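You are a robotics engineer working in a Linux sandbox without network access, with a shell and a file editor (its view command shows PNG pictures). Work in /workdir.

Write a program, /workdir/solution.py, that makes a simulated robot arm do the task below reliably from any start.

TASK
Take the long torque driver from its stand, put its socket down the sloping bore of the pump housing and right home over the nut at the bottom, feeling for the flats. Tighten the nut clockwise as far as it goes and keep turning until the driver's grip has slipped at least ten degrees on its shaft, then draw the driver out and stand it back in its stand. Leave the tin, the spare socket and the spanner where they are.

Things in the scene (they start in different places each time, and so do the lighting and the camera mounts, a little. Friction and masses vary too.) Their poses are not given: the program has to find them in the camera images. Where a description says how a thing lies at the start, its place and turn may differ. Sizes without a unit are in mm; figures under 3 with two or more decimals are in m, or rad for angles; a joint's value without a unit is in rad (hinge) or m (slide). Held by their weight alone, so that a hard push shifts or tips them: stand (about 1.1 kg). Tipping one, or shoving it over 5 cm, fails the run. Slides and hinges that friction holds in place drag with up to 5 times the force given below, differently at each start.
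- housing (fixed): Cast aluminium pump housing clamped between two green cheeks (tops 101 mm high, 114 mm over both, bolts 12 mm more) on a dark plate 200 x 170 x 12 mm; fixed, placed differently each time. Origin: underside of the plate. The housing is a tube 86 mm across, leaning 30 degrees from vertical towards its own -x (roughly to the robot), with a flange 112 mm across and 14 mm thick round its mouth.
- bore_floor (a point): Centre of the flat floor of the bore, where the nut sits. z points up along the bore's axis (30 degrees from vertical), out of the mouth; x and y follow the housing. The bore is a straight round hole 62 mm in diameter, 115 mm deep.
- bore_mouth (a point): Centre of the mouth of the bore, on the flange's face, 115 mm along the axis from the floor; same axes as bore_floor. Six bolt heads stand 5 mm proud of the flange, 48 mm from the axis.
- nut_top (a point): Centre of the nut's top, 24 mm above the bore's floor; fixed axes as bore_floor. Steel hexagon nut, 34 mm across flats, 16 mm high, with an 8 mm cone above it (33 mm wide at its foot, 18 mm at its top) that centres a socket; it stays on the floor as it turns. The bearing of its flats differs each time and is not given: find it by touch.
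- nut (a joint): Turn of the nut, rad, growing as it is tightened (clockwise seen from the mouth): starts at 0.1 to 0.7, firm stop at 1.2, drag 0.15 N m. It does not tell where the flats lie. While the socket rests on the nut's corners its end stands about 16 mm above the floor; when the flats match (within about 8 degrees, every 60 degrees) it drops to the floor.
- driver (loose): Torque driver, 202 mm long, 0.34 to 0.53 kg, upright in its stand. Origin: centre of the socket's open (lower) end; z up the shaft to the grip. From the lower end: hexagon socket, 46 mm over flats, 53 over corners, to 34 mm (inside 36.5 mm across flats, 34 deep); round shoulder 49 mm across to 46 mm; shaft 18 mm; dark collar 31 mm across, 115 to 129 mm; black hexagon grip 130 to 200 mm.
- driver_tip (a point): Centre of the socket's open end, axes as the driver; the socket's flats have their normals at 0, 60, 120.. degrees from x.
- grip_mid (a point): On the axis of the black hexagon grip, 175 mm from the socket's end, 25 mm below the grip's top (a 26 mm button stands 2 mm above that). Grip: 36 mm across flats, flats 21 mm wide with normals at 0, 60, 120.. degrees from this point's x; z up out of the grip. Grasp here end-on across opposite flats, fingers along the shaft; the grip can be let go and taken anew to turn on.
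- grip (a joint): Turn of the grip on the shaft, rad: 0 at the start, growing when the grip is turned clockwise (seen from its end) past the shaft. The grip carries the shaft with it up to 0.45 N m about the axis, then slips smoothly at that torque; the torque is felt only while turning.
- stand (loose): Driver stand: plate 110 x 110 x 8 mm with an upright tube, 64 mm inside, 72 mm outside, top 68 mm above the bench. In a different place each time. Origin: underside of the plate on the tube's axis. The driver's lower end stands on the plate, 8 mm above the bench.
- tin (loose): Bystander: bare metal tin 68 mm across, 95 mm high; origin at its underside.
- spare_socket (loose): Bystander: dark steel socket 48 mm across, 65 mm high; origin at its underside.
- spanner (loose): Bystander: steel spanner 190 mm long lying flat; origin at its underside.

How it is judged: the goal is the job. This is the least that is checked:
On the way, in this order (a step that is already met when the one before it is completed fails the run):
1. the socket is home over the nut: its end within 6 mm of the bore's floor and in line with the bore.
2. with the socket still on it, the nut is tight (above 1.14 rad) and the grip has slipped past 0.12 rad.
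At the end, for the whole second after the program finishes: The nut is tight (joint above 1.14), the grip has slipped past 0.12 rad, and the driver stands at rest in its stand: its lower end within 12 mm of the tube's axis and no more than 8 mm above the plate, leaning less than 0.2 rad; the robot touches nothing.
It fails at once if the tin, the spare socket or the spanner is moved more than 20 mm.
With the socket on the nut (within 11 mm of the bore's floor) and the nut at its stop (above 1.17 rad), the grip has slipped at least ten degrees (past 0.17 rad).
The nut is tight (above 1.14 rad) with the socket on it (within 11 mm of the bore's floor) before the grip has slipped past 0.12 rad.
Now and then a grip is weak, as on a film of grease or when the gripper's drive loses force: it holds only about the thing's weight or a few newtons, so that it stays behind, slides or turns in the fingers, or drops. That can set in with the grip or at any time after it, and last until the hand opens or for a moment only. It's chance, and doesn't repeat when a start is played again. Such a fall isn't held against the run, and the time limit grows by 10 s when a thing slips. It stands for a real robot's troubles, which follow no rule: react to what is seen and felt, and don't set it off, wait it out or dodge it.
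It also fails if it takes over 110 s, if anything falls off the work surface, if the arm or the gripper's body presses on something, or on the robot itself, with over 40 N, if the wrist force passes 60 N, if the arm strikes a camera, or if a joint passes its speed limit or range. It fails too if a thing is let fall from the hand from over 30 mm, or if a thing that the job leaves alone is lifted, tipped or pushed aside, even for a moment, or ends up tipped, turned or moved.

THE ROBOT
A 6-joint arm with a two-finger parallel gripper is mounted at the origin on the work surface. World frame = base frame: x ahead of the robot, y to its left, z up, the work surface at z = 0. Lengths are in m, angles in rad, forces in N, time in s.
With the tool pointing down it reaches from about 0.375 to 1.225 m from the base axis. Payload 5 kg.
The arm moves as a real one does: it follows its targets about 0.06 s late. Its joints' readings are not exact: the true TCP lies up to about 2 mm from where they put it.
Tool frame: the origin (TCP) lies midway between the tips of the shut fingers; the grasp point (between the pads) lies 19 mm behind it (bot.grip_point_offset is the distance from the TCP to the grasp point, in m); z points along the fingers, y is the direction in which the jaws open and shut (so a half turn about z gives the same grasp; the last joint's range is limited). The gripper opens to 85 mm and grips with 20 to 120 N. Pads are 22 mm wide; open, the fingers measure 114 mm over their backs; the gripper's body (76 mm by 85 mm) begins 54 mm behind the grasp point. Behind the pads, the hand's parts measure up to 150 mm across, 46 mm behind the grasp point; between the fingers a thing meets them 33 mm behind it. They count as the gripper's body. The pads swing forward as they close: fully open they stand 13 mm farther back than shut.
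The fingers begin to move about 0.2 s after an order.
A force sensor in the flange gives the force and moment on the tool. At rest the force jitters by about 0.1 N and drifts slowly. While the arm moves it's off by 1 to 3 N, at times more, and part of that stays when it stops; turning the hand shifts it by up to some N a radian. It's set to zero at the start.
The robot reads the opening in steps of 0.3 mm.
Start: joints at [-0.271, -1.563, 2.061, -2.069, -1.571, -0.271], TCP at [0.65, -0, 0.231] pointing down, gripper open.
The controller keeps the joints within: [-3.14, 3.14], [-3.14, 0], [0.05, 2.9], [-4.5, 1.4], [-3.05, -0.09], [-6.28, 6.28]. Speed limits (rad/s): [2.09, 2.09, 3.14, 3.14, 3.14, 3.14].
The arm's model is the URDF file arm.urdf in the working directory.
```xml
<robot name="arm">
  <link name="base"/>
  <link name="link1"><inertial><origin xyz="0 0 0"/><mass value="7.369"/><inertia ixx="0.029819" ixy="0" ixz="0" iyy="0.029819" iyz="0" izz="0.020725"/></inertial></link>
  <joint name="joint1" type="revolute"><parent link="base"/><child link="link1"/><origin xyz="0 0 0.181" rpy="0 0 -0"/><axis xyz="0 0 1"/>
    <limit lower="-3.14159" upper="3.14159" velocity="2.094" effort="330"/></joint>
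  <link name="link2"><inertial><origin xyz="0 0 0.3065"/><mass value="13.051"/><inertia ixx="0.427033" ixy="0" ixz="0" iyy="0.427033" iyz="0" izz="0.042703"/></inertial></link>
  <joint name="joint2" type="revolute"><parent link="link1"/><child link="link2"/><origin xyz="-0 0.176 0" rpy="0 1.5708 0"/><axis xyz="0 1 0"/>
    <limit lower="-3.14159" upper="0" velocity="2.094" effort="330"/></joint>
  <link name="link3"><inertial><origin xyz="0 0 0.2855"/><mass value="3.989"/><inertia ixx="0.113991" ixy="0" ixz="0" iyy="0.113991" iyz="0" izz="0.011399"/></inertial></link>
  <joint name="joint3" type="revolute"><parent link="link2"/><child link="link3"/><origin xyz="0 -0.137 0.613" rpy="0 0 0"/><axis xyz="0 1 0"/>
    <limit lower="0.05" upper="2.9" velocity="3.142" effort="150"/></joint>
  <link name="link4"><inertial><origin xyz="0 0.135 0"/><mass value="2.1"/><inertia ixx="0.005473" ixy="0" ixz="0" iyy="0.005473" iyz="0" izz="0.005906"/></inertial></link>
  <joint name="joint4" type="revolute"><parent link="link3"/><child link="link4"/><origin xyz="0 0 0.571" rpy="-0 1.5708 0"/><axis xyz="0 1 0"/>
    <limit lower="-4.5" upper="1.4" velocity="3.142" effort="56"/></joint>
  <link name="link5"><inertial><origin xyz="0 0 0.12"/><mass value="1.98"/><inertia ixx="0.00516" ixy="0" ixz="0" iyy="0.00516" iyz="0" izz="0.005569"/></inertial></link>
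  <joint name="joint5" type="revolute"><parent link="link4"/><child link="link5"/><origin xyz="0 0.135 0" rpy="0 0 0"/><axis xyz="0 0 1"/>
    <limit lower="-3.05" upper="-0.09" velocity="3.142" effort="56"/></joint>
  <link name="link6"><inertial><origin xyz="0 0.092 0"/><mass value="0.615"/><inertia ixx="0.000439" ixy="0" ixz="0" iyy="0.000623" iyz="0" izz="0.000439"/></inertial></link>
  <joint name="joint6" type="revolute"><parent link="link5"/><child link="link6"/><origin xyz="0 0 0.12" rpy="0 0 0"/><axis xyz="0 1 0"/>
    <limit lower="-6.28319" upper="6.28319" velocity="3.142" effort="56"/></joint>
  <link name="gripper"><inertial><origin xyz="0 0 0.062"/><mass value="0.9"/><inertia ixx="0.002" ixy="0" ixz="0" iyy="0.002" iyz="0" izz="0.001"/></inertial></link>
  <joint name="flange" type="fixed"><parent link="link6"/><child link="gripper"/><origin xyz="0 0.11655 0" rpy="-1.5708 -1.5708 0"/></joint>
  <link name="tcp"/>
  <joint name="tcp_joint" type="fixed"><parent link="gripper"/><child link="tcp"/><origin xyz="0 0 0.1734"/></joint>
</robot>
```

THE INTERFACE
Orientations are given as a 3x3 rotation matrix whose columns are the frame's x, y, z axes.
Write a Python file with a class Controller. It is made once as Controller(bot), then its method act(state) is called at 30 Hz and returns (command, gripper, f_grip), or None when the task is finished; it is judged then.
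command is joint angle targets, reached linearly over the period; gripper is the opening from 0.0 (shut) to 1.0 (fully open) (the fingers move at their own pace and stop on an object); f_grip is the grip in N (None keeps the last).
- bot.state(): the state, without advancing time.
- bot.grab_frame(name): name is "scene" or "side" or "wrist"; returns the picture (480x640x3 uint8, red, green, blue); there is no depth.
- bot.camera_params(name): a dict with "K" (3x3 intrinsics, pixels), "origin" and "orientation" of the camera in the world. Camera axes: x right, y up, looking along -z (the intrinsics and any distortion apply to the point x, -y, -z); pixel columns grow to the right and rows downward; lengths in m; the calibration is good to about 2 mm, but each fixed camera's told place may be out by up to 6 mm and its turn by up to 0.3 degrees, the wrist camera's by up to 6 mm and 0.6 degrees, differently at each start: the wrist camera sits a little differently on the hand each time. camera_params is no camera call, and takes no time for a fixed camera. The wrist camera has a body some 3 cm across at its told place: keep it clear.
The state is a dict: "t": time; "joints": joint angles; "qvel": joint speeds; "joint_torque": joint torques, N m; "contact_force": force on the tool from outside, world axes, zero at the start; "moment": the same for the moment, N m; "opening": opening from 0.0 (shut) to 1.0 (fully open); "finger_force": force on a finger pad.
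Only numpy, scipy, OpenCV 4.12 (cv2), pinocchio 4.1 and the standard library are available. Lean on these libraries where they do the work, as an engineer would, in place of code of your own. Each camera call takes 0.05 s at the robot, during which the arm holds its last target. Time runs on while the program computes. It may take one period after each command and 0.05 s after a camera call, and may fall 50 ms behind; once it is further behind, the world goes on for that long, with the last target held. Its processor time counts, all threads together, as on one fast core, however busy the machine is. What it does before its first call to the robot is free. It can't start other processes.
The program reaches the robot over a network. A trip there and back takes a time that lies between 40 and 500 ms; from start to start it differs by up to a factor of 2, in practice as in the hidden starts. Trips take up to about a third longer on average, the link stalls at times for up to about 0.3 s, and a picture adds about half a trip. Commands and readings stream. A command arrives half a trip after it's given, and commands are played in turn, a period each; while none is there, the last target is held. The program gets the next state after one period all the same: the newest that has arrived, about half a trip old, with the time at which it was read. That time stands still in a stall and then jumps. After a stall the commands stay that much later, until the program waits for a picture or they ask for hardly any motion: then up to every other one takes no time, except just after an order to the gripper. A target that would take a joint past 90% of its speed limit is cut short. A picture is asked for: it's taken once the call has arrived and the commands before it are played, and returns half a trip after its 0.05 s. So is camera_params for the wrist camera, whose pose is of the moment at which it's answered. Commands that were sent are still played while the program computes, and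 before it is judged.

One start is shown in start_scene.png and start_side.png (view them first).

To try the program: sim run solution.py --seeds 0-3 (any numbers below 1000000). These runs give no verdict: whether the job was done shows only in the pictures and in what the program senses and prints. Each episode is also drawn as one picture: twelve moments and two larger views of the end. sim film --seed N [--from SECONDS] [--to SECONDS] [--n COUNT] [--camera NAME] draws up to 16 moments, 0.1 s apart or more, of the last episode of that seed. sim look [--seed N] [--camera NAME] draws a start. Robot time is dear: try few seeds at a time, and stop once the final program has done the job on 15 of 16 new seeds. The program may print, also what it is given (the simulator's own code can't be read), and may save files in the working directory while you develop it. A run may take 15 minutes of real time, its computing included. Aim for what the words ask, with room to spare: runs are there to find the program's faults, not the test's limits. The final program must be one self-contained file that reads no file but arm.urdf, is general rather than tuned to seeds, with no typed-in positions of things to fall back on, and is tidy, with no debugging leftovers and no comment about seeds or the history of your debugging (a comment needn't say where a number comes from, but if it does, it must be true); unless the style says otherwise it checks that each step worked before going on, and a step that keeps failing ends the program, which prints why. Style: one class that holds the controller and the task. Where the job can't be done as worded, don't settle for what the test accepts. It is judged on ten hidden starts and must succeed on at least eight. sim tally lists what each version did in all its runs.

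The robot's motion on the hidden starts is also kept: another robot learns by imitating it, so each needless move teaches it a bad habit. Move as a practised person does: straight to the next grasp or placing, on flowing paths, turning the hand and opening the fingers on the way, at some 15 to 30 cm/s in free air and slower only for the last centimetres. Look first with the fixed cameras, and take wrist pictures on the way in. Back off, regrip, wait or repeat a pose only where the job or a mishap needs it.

View /workdir/start_scene.png

View /workdir/start_side.png

```bash
cd /workdir; ls -la; sim --help; sim run --help; sim look --help; sim film --help; nproc; python3 -V; python3 -c "import matplotlib"
```

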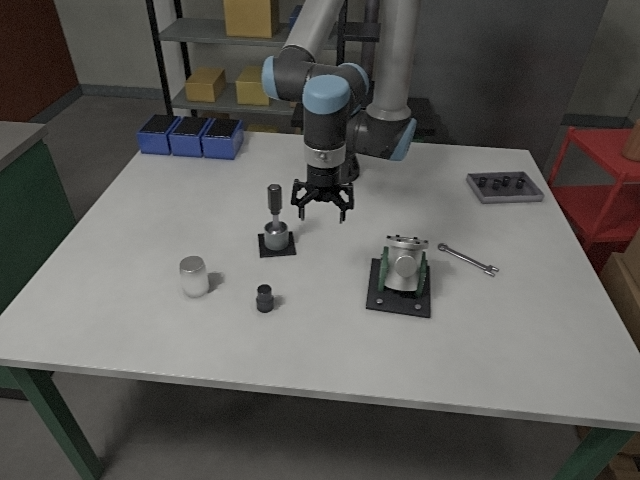

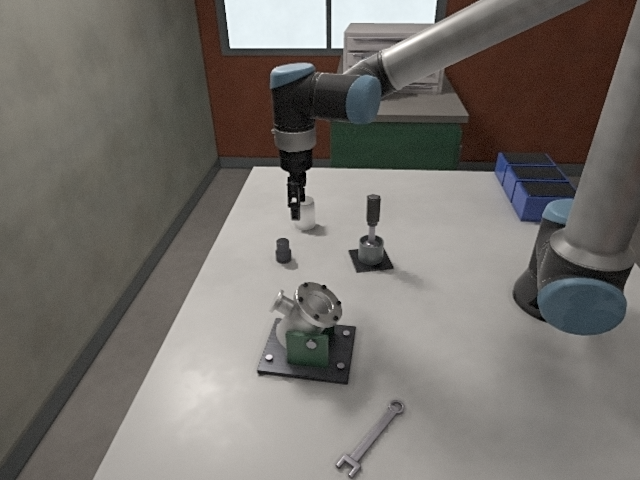

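```text
total 788
drwxr-xr-x  3 agent agent   4096 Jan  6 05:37 .
drwxr-xr-x 23 root  root    4096 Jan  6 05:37 ..
-rw-r--r--  1 agent agent   2861 Jan  1  1970 arm.urdf
drwxr-xr-x  2 agent agent   4096 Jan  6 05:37 pics
-rw-r--r--  1 agent agent 385823 Jan  1  1970 start_scene.png
-rw-r--r--  1 agent agent 400360 Jan  1  1970 start_side.png
usage: sim [-h] {run,look,film,tally} ...

positional arguments:
  {run,look,film,tally}

options:
  -h, --help            show this help message and exit
usage: sim run [-h] [--seeds SEEDS] [--film] program

positional arguments:
  program

options:
  -h, --help     show this help message and exit
  --seeds SEEDS
  --film
usage: sim look [-h] [--seed SEED] [--camera CAMERA]

options:
  -h, --help       show this help message and exit
  --seed SEED
  --camera CAMERA
usage: sim film [-h] [--seed SEED] [--from START] [--to STOP] [--n N]
                [--camera CAMERA]

options:
  -h, --help       show this help message and exit
  --seed SEED
  --from START
  --to STOP
  --n N
  --camera CAMERA
4
Python 3.13.15
Traceback (most recent call last):
  File "<string>", line 1, in <module>
    import matplotlib
ModuleNotFoundError: No module named 'matplotlib'
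```

```bash
cd /workdir; time sim look --seed 1; sim look --seed 1 --camera wrist; sim look --seed 2 --camera side; ls pics; sim tally; which sim; python3 -c "import cv2,scipy,pinocchio;print(cv2.__version__,scipy.__version__)"
```

```text
picture: /workdir/pics/look_1.png
picture: /workdir/pics/look_2.png
picture: /workdir/pics/look_3.png
look_1.png
look_2.png
look_3.png
no runs yet
/bin/sim
4.12.0 1.16.1

real	0m2.099s
user	0m0.026s
sys	0m0.011s
```

View /workdir/pics/look_1.png

View /workdir/pics/look_2.png

View /workdir/pics/look_3.png

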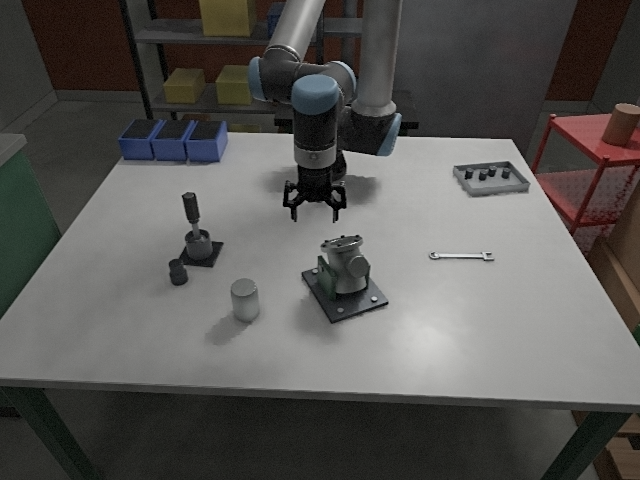

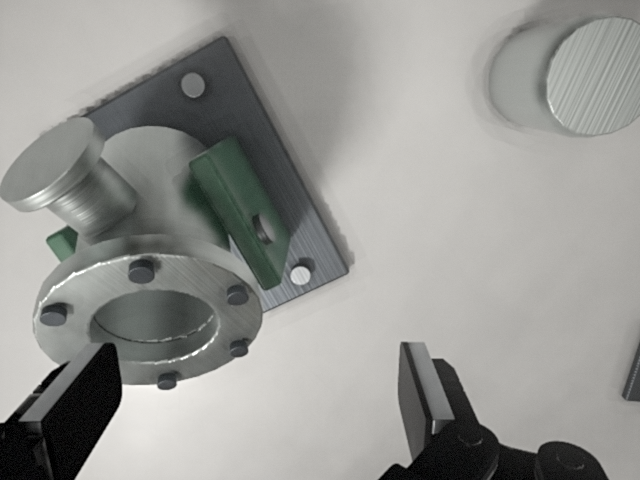

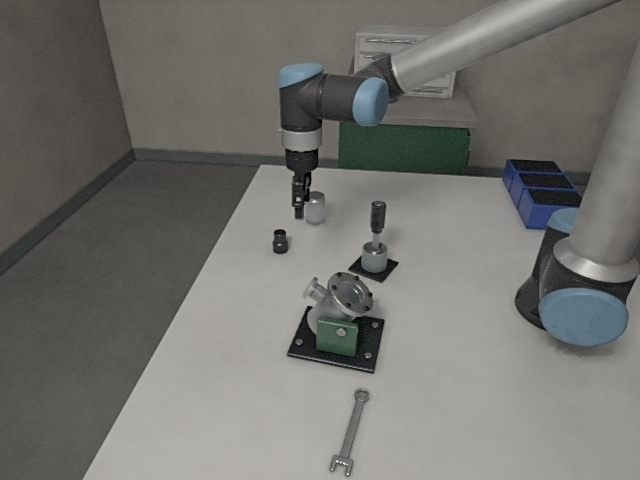

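```bash
cd /workdir; mkdir -p data; cat > grab.py <<'E'
import pickle, time, glob, numpy as np
class Controller:
    def __init__(s, bot):
        d={}
        print(bot.state(), bot.grip_point_offset, [a for a in dir(bot) if a[0]!='_'])
        for n in ("scene","side","wrist"):
            d[n]=(bot.grab_frame(n),bot.camera_params(n)); print(n,bot.state()['t'],d[n][1])
        d['state']=bot.state()
        f='data/start_%d.pkl'%time.time_ns(); print(f)
        pickle.dump(d,open(f,'wb'))
    def act(s,st): return None
E
time sim run grab.py --seeds 0-7 > grab.log; head -60 grab.log; grep -n "data/\|seed" grab.log
```

```text
seed 0: ran (4.09 s)
  peaks (forces smoothed over 0.04 s; joint_speed as a share of its limit): {'wrist_N': 0.03, 'joint_speed': 0.0}
  printed:
    {'t': 0.0, 'joints': array([-0.27100135, -1.56330045,  2.06120255, -2.06879959, -1.57079895,
           -0.27100348]), 'qvel': array([ 6.13881809e-04, -4.02505585e-04, -1.81513134e-03, -1.66118897e-04,
           -2.26994370e-03,  1.25932465e-05]), 'joint_torque': array([ 5.50231644e-02, -4.19362404e+01, -4.13993164e+01, -4.18348312e+00,
           -3.14268545e-03,  2.67539964e-02]), 'contact_force': array([0., 0., 0.]), 'moment': array([-3.37365866e-05, -4.74684552e-04,  2.87141622e-04]), 'finger_force': 0.0, 'opening': 1.0013348946135832} 0.0187 ['IKError', 'camera_params', 'grab_frame', 'grip_point_offset', 'state']
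    scene 0.5083 {'K': array([[457.24628   ,   0.        , 314.1435443 ],
           [  0.        , 457.24628   , 243.52861459],
           [  0.        ,   0.        ,   1.        ]]), 'origin': array([1.52127923, 0.0543882 , 0.93671423]), 'orientation': array([[-0.07508858, -0.6536374 ,  0.7530736 ],
           [ 0.99715502, -0.054218  ,  0.05236678],
           [ 0.00660125,  0.75486327,  0.65584897]])}
    side 1.2417 {'K': array([[454.61436501,   0.        , 320.83960739],
           [  0.        , 454.61436501, 243.28863696],
           [  0.        ,   0.        ,   1.        ]]), 'origin': array([0.50276735, 0.93377307, 0.74241029]), 'orientation': array([[-0.99344325,  0.07528314, -0.08604041],
           [-0.11304671, -0.53457068,  0.83752889],
           [ 0.01705712,  0.84176401,  0.53957614]])}
    wrist 2.5167 {'K': array([[484.77564848,   0.        , 322.07551775],
           [  0.        , 484.77564848, 238.86145499],
           [  0.        ,   0.        ,   1.        ]]), 'origin': array([ 0.73311833, -0.01669234,  0.37420129]), 'orientation': array([[ 3.78003038e-04,  9.47854728e-01,  3.18702482e-01],
           [-9.99999866e-01,  4.71083919e-04, -2.14984621e-04],
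           [-3.53909803e-04, -3.18702358e-01,  9.47854779e-01]])}
    data/start_1799214576738548342.pkl
seed 1: ran (4.06 s)
  peaks (forces smoothed over 0.04 s; joint_speed as a share of its limit): {'wrist_N': 0.03, 'joint_speed': 0.0}
  printed:
    {'t': 0.0, 'joints': array([-0.2709997 , -1.56329894,  2.06120025, -2.06880123, -1.57079849,
           -0.27099913]), 'qvel': array([-0.00035329,  0.00027928, -0.00160885,  0.00035776,  0.00042139,
            0.00123294]), 'joint_torque': array([  0.06954018, -42.02402473, -41.36618352,  -4.17354145,
             0.0708328 ,   0.06231671]), 'contact_force': array([0., 0., 0.]), 'moment': array([0.00550186, 0.0036677 , 0.00207316]), 'finger_force': 0.0, 'opening': 1.0013348946135832} 0.0187 ['IKError', 'camera_params', 'grab_frame', 'grip_point_offset', 'state']
    scene 0.4833 {'K': array([[457.24628   ,   0.        , 314.1435443 ],
           [  0.        , 457.24628   , 243.52861459],
           [  0.        ,   0.        ,   1.        ]]), 'origin': array([1.52448112, 0.03071796, 0.89989822]), 'orientation': array([[-0.04472033, -0.64048123,  0.76667065],
           [ 0.9989794 , -0.03354495,  0.03024738],
           [ 0.00634505,  0.76724086,  0.64132769]])}
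    side 1.2917 {'K': array([[454.61436501,   0.        , 320.83960739],
           [  0.        , 454.61436501, 243.28863696],
           [  0.        ,   0.        ,   1.        ]]), 'origin': array([0.50197569, 0.94844086, 0.75790412]), 'orientation': array([[-0.99609456,  0.03149612, -0.08248411],
           [-0.086286  , -0.54530421,  0.83378537],
           [-0.01871793,  0.8376463 ,  0.54589223]])}
    wrist 2.525 {'K': array([[484.77564848,   0.        , 322.07551775],
           [  0.        , 484.77564848, 238.86145499],
           [  0.        ,   0.        ,   1.        ]]), 'origin': array([ 0.73311779, -0.01669415,  0.37419545]), 'orientation': array([[ 3.78063045e-04,  9.47854746e-01,  3.18702427e-01],
           [-9.99999866e-01,  4.71092947e-04, -2.14823250e-04],
           [-3.53759703e-04, -3.18702303e-01,  9.47854797e-01]])}
    data/start_1799214576031583866.pkl
seed 2: ran (3.15 s)
  peaks (forces smoothed over 0.04 s; joint_speed as a share of its limit): {'wrist_N': 0.03, 'joint_speed': 0.0}
  printed:
    {'t': 0.0, 'joints': array([-0.27099749, -1.56329888,  2.06120131, -2.06879974, -1.57080028,
           -0.27099781]), 'qvel': array([-0.0005277 , -0.00059394,  0.00047487,  0.00092059, -0.0002563 ,
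           -0.00101581]), 'joint_torque': array([ 5.52636539e-02, -4.20830343e+01, -4.14019325e+01, -4.18481767e+00,
            2.93169393e-03, -4.82455143e-02]), 'contact_force': array([0., 0., 0.]), 'moment': array([-8.44598527e-05,  7.99300619e-04,  6.02747363e-04]), 'finger_force': 0.0, 'opening': 1.0013348946135832} 0.0187 ['IKError', 'camera_params', 'grab_frame', 'grip_point_offset', 'state']
    scene 0.3667 {'K': array([[457.24628   ,   0.        , 314.1435443 ],
           [  0.        , 457.24628   , 243.52861459],
           [  0.        ,   0.        ,   1.        ]]), 'origin': array([1.53998892, 0.06193215, 0.92156233]), 'orientation': array([[-0.07647195, -0.64877434,  0.75712872],
           [ 0.99690688, -0.03594256,  0.06989141],
           [-0.01813061,  0.76013156,  0.6495162 ]])}
    side 0.8667 {'K': array([[454.61436501,   0.        , 320.83960739],
           [  0.        , 454.61436501, 243.28863696],
1:seed 0: ran (4.09 s)
23:    data/start_1799214576738548342.pkl
24:seed 1: ran (4.06 s)
46:    data/start_1799214576031583866.pkl
47:seed 2: ran (3.15 s)
69:    data/start_1799214575291160546.pkl
70:seed 3: ran (3.65 s)
92:    data/start_1799214575981137050.pkl
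93:seed 4: ran (3.29 s)
115:    data/start_1799214580228879838.pkl
116:seed 5: ran (3.78 s)
138:    data/start_1799214581837534979.pkl
139:seed 6: ran (4.15 s)
161:    data/start_1799214582224715846.pkl
162:seed 7: ran (3.47 s)
184:    data/start_1799214581975491547.pkl

real	0m11.639s
user	0m0.027s
sys	0m0.007s
```

```bash
cd /workdir; i=0; for f in $(grep -o "data/start_.*pkl" grab.log); do [ -f $f ] && mv $f data/s$i.pkl; i=$((i+1)); done; ls data
cat > mont.py <<'E'
import pickle,cv2,numpy as np
D=[pickle.load(open(f'data/s{i}.pkl','rb')) for i in range(8)]
for n in ('scene','side','wrist'):
    ims=[d[n][0][...,::-1] for d in D]+[np.zeros((480,640,3),np.uint8)]
    cv2.imwrite(f'pics/m_{n}.png',np.vstack([np.hstack(ims[i*3:i*3+3]) for i in range(3)]))
print(D[0]['scene'][1].keys())
for d in D: print(d['wrist'][1]['origin'], d['wrist'][1]['K'].ravel(), d['scene'][1]['K'][0])
E
python3 mont.py
```

View /workdir/pics/m_scene.png

View /workdir/pics/m_side.png

View /workdir/pics/m_wrist.png

```text
s0.pkl
s1.pkl
s2.pkl
s3.pkl
s4.pkl
s5.pkl
s6.pkl
s7.pkl
dict_keys(['K', 'origin', 'orientation'])
[ 0.73311833 -0.01669234  0.37420129] [484.77564848   0.         322.07551775   0.         484.77564848
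 238.86145499   0.           0.           1.        ] [457.24628     0.        314.1435443]
[ 0.73311779 -0.01669415  0.37419545] [484.77564848   0.         322.07551775   0.         484.77564848
 238.86145499   0.           0.           1.        ] [457.24628     0.        314.1435443]
[ 0.73312578 -0.0166907   0.37418535] [484.77564848   0.         322.07551775   0.         484.77564848
 238.86145499   0.           0.           1.        ] [457.24628     0.        314.1435443]
[ 0.73312062 -0.01669151  0.37419777] [484.77564848   0.         322.07551775   0.         484.77564848
 238.86145499   0.           0.           1.        ] [457.24628     0.        314.1435443]
[ 0.7331147  -0.01669621  0.37419539] [484.77564848   0.         322.07551775   0.         484.77564848
 238.86145499   0.           0.           1.        ] [457.24628     0.        314.1435443]
[ 0.73312637 -0.0166893   0.37418918] [484.77564848   0.         322.07551775   0.         484.77564848
 238.86145499   0.           0.           1.        ] [457.24628     0.        314.1435443]
[ 0.73311803 -0.01669363  0.37419697] [484.77564848   0.         322.07551775   0.         484.77564848
 238.86145499   0.           0.           1.        ] [457.24628     0.        314.1435443]
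[ 0.73311314 -0.01669772  0.37419354] [484.77564848   0.         322.07551775   0.         484.77564848
 238.86145499   0.           0.           1.        ] [457.24628     0.        314.1435443]
```

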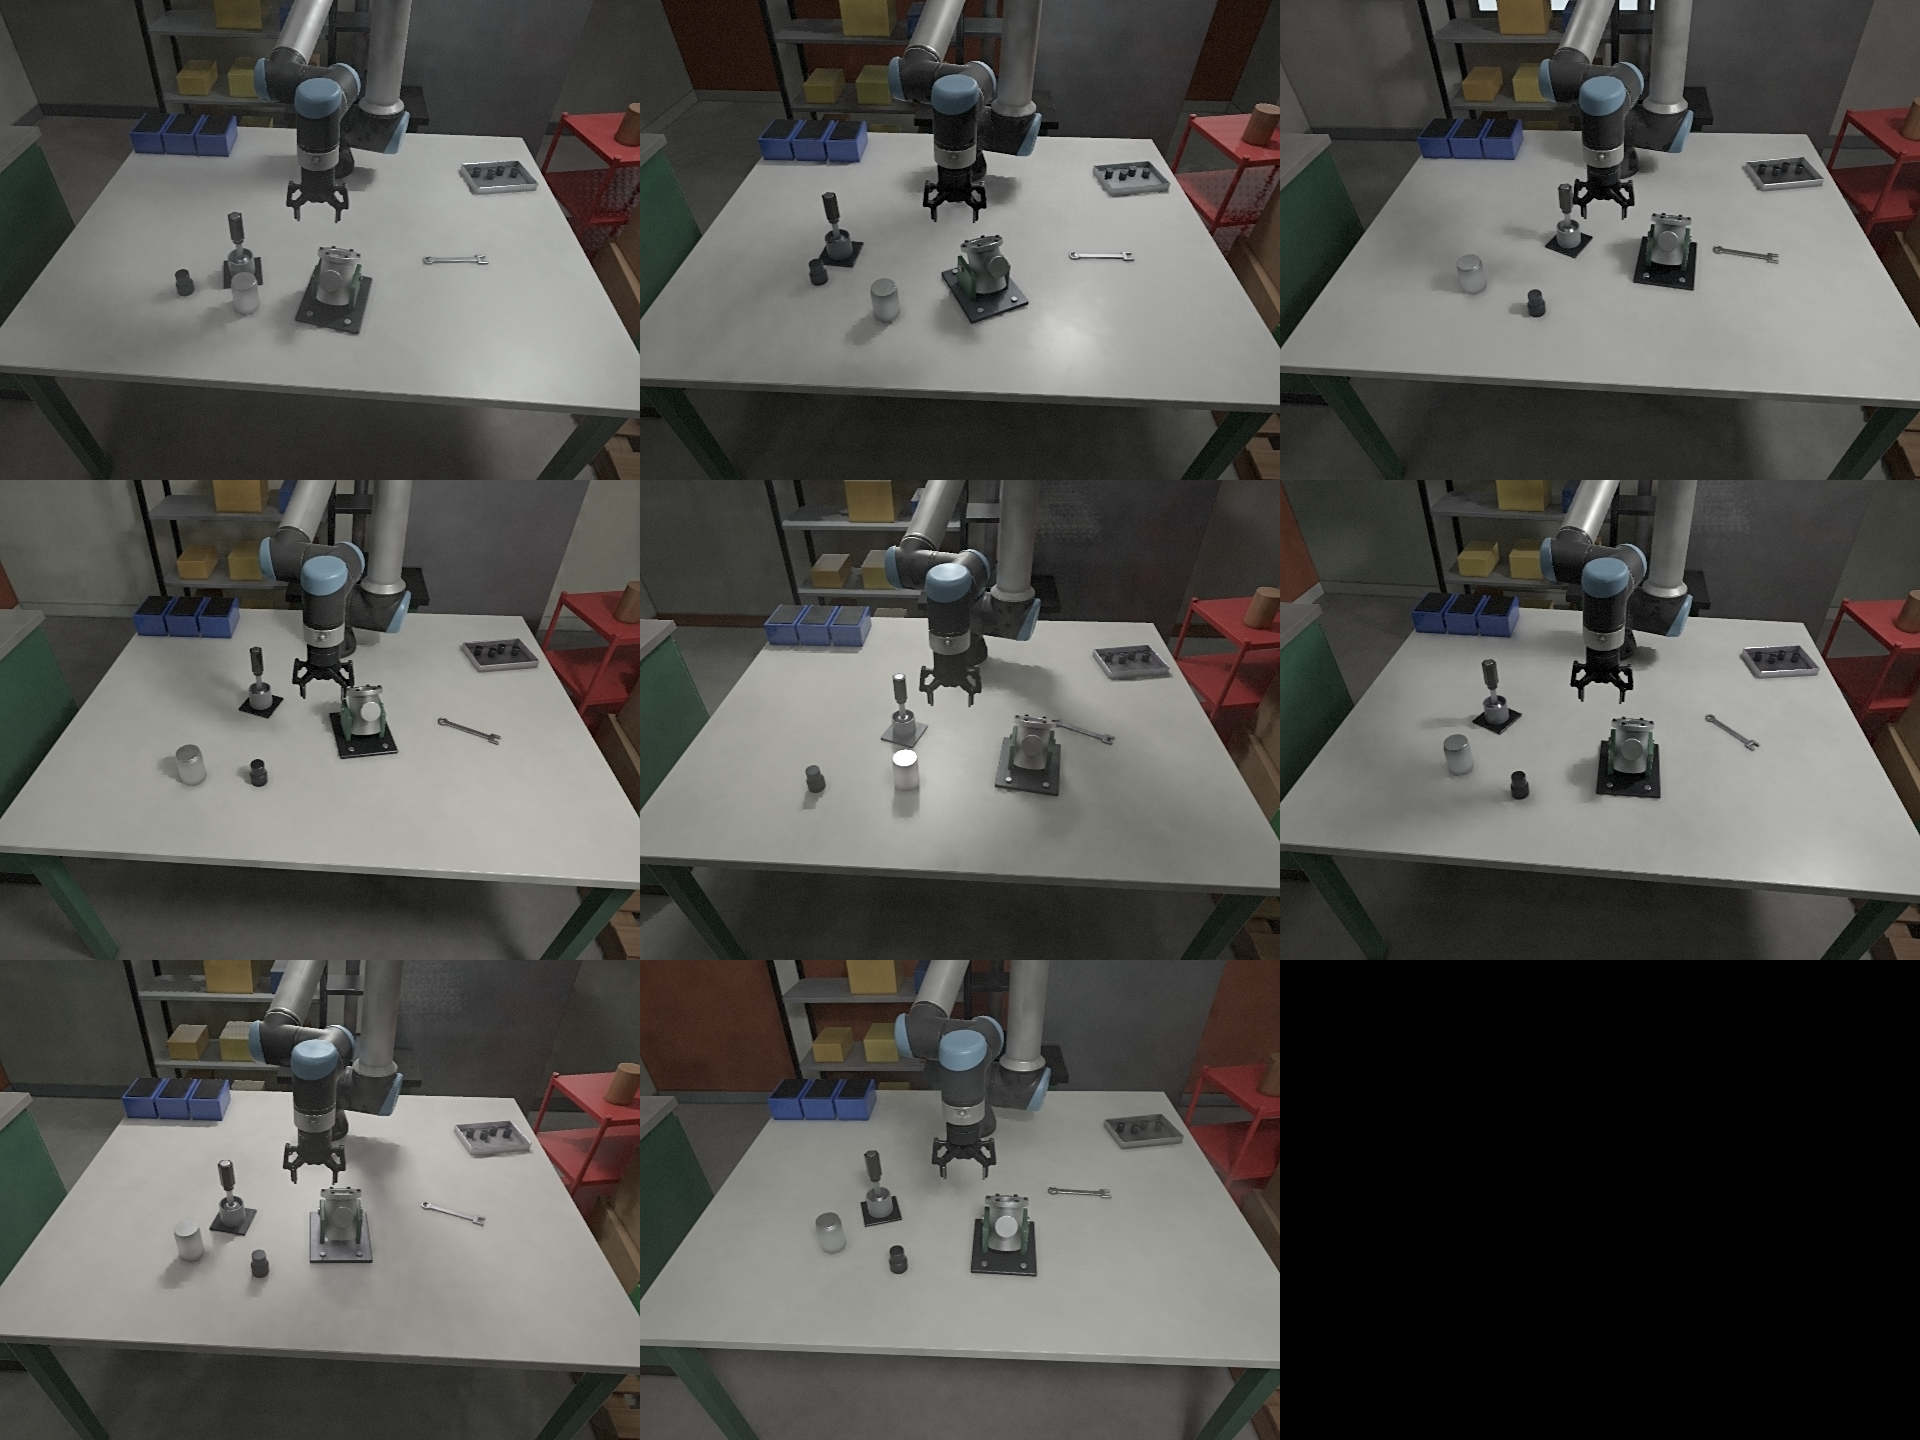

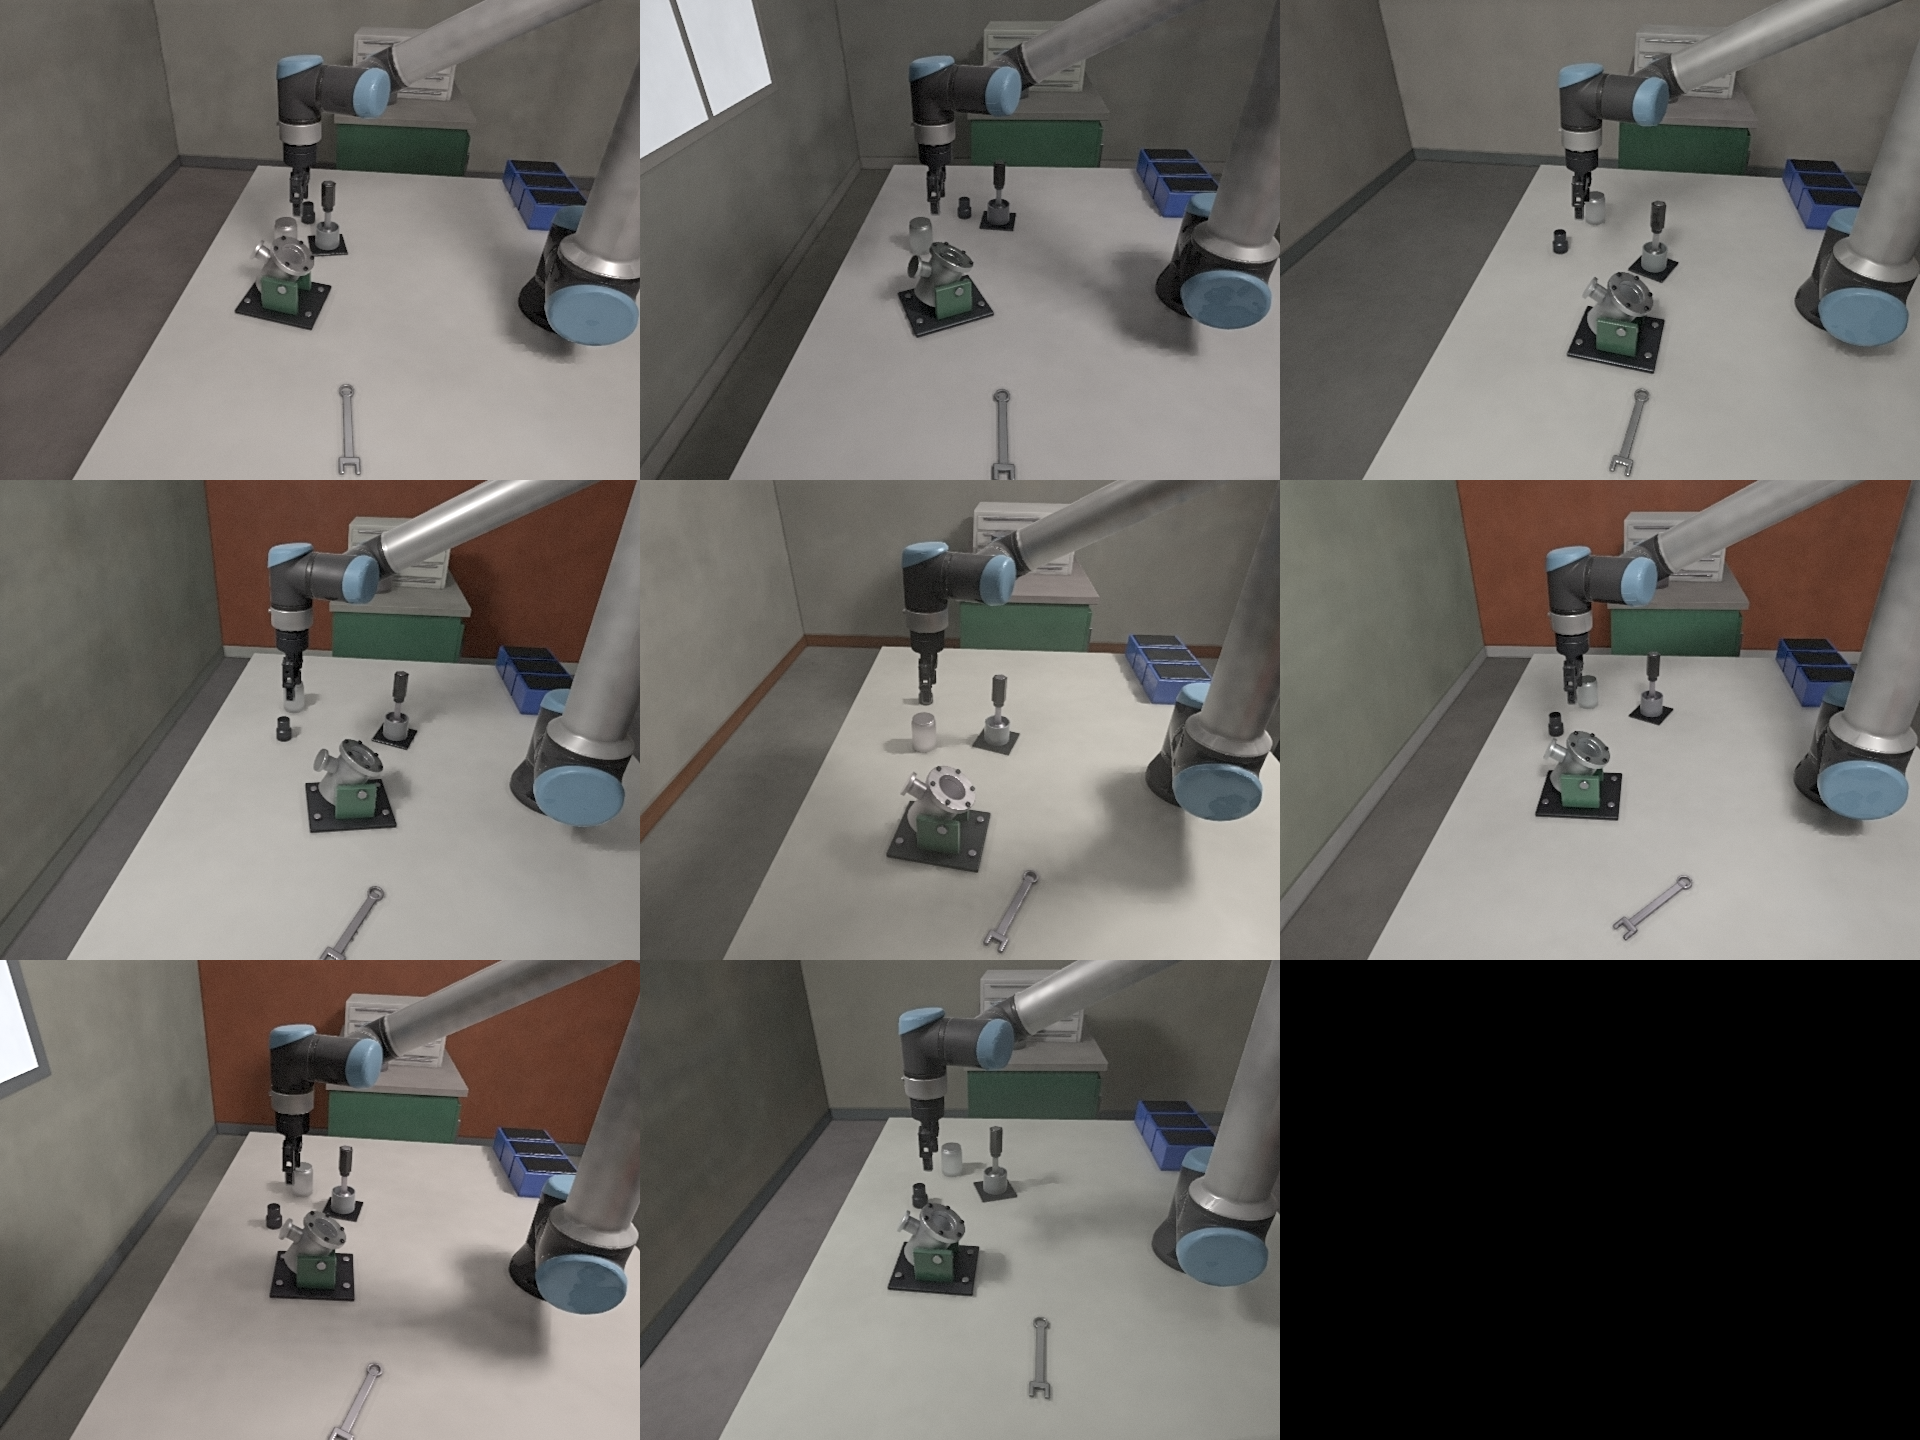

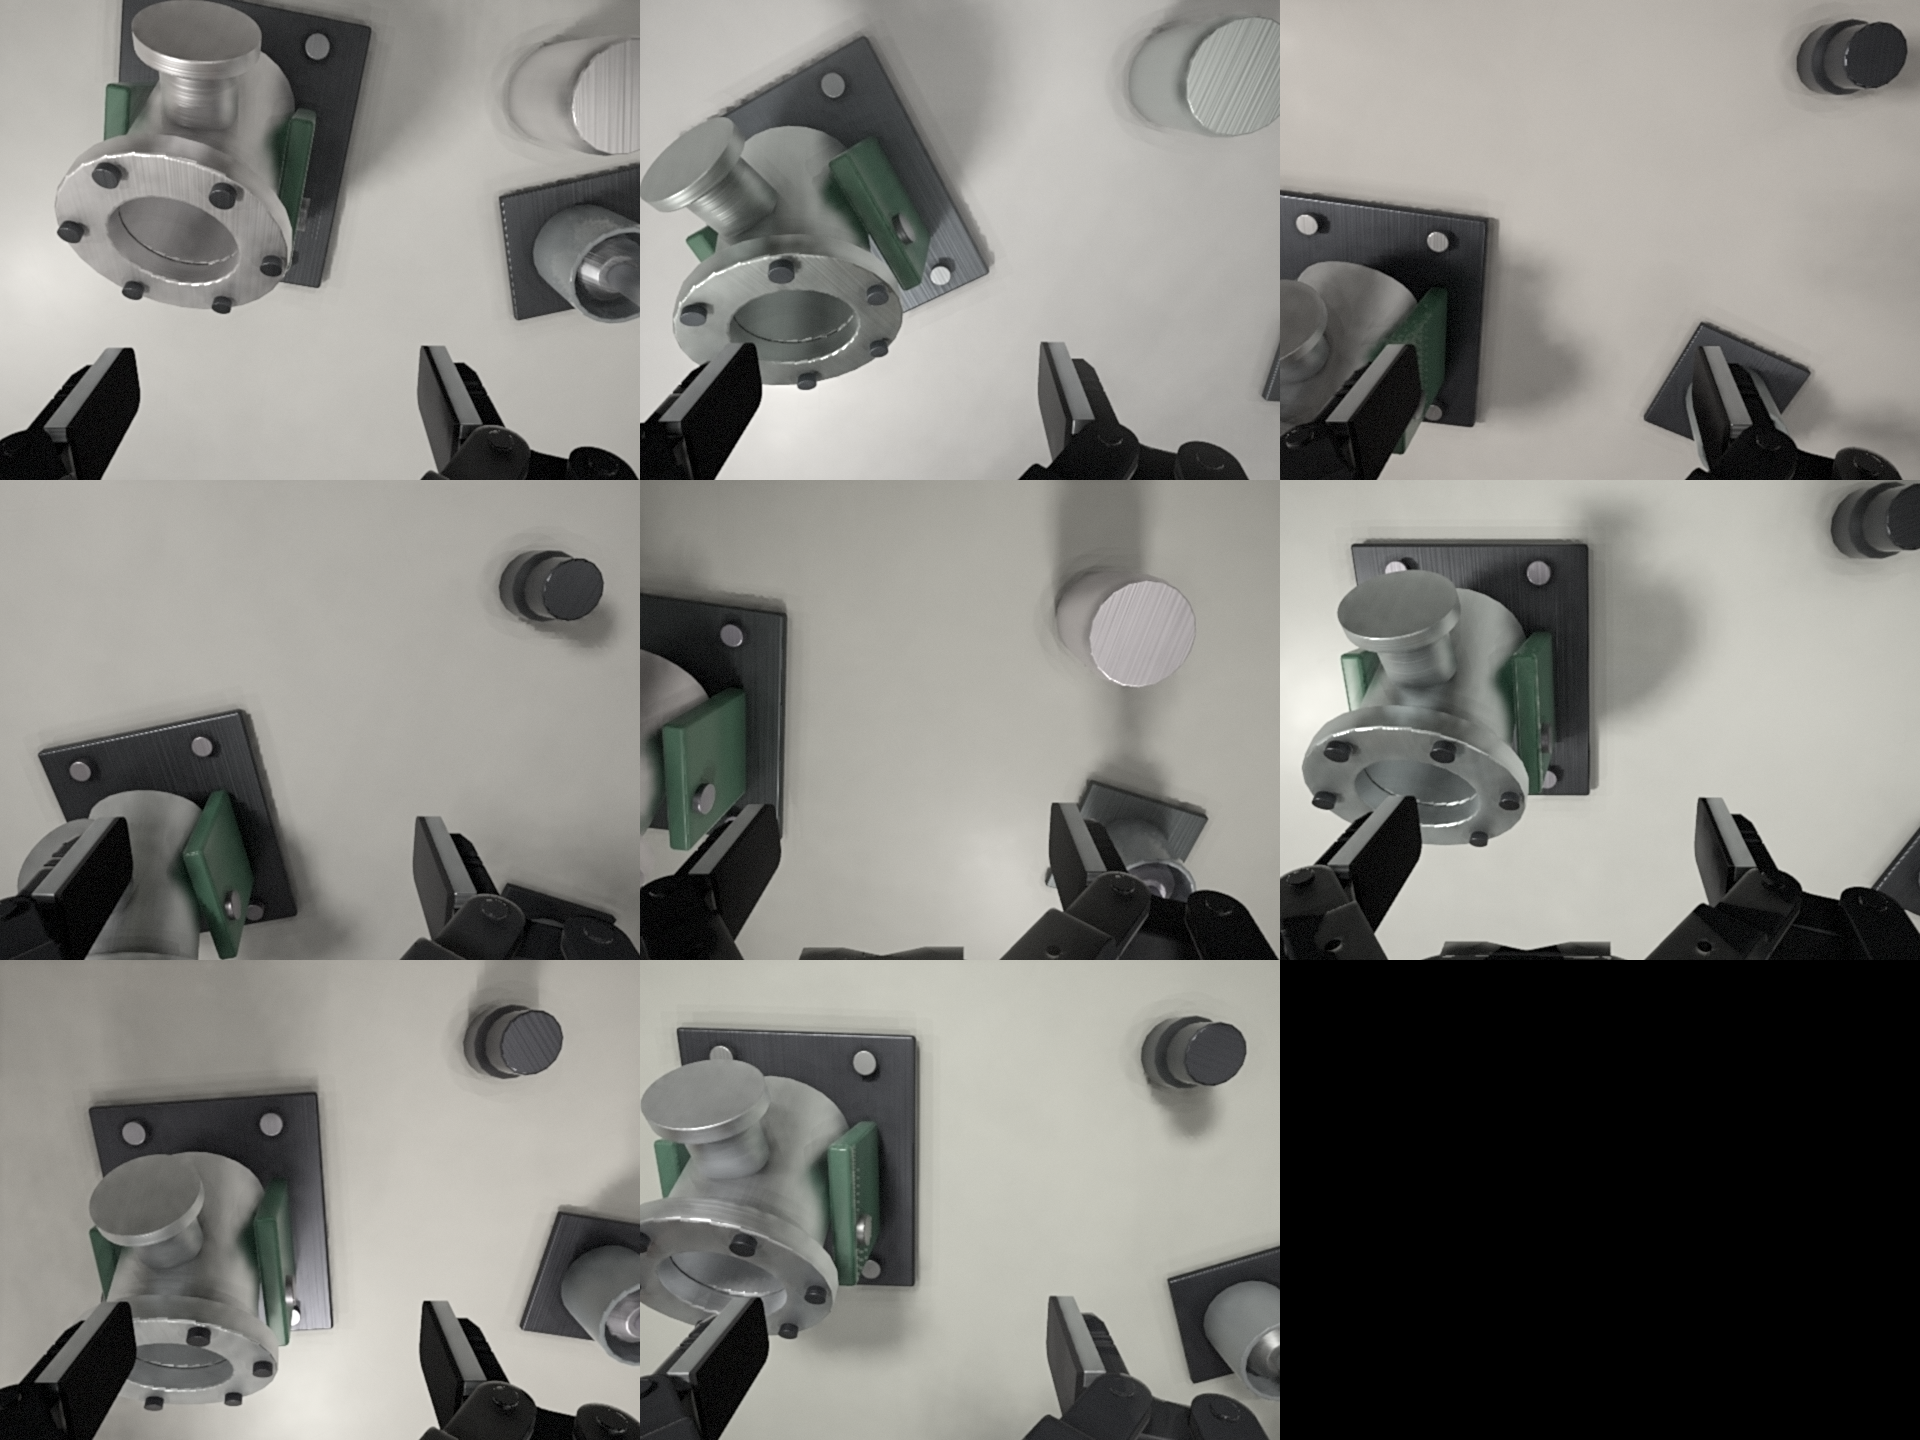

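```bash
cd /workdir; cat > z.py <<'E'
import pickle,cv2,numpy as np
D=[pickle.load(open(f'data/s{i}.pkl','rb')) for i in range(8)]
def c(i,n,u,v,r=60,g=1):
    im=D[i][n][0][v-r:v+r,u-r:u+r,::-1]
    im=(255*(im/255)**g).astype(np.uint8)
    return cv2.resize(im,(540,540),interpolation=cv2.INTER_CUBIC)
cv2.imwrite('pics/z.png',np.vstack([np.hstack([c(2,'side',338,320),c(4,'side',357,232,45),c(4,'scene',262,230,45)]),np.hstack([c(1,'scene',345,275),c(5,'wrist',90,390,90,.5),c(5,'wrist',460,390,90,.5)])]))
import pinocchio as pin
m=pin.buildModelFromUrdf('arm.urdf');d=m.createData()
pin.framesForwardKinematics(m,d,D[0]['state']['joints']);T=d.oMf[m.getFrameId('tcp')];print(T)
p=D[0]['wrist'][1];print(T.inverse()*pin.SE3(p['orientation'],p['origin']))
E
python3 z.py; grep -E "^    (scene|side|wrist) " grab.log | cut -c1-20 | paste - - -
```

View /workdir/pics/z.png

```text
  R =
           1  3.56057e-06  9.24424e-05
 3.56329e-06           -1 -2.93537e-05
 9.24423e-05   2.9354e-05           -1
  p =     0.650019 -8.75622e-06     0.231343

  R =
 0.000374407     0.947825      0.31879
           1 -0.000477064  0.000243943
 0.000383298      0.31879    -0.947825
  p = 0.0831125 0.0166881 -0.142851

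    scene 0.5083 {'K	    side 1.2417 {'K'	    wrist 2.5167 {'K
    scene 0.4833 {'K	    side 1.2917 {'K'	    wrist 2.525 {'K'
    scene 0.3667 {'K	    side 0.8667 {'K'	    wrist 1.7 {'K': 
    scene 0.4417 {'K	    side 1.15 {'K': 	    wrist 2.1583 {'K
    scene 0.3917 {'K	    side 0.9083 {'K'	    wrist 1.775 {'K'
    scene 0.5333 {'K	    side 1.2083 {'K'	    wrist 2.2583 {'K
    scene 0.5 {'K': 	    side 1.3917 {'K'	    wrist 2.6083 {'K
    scene 0.4333 {'K	    side 1.0667 {'K'	    wrist 2.0 {'K':
```

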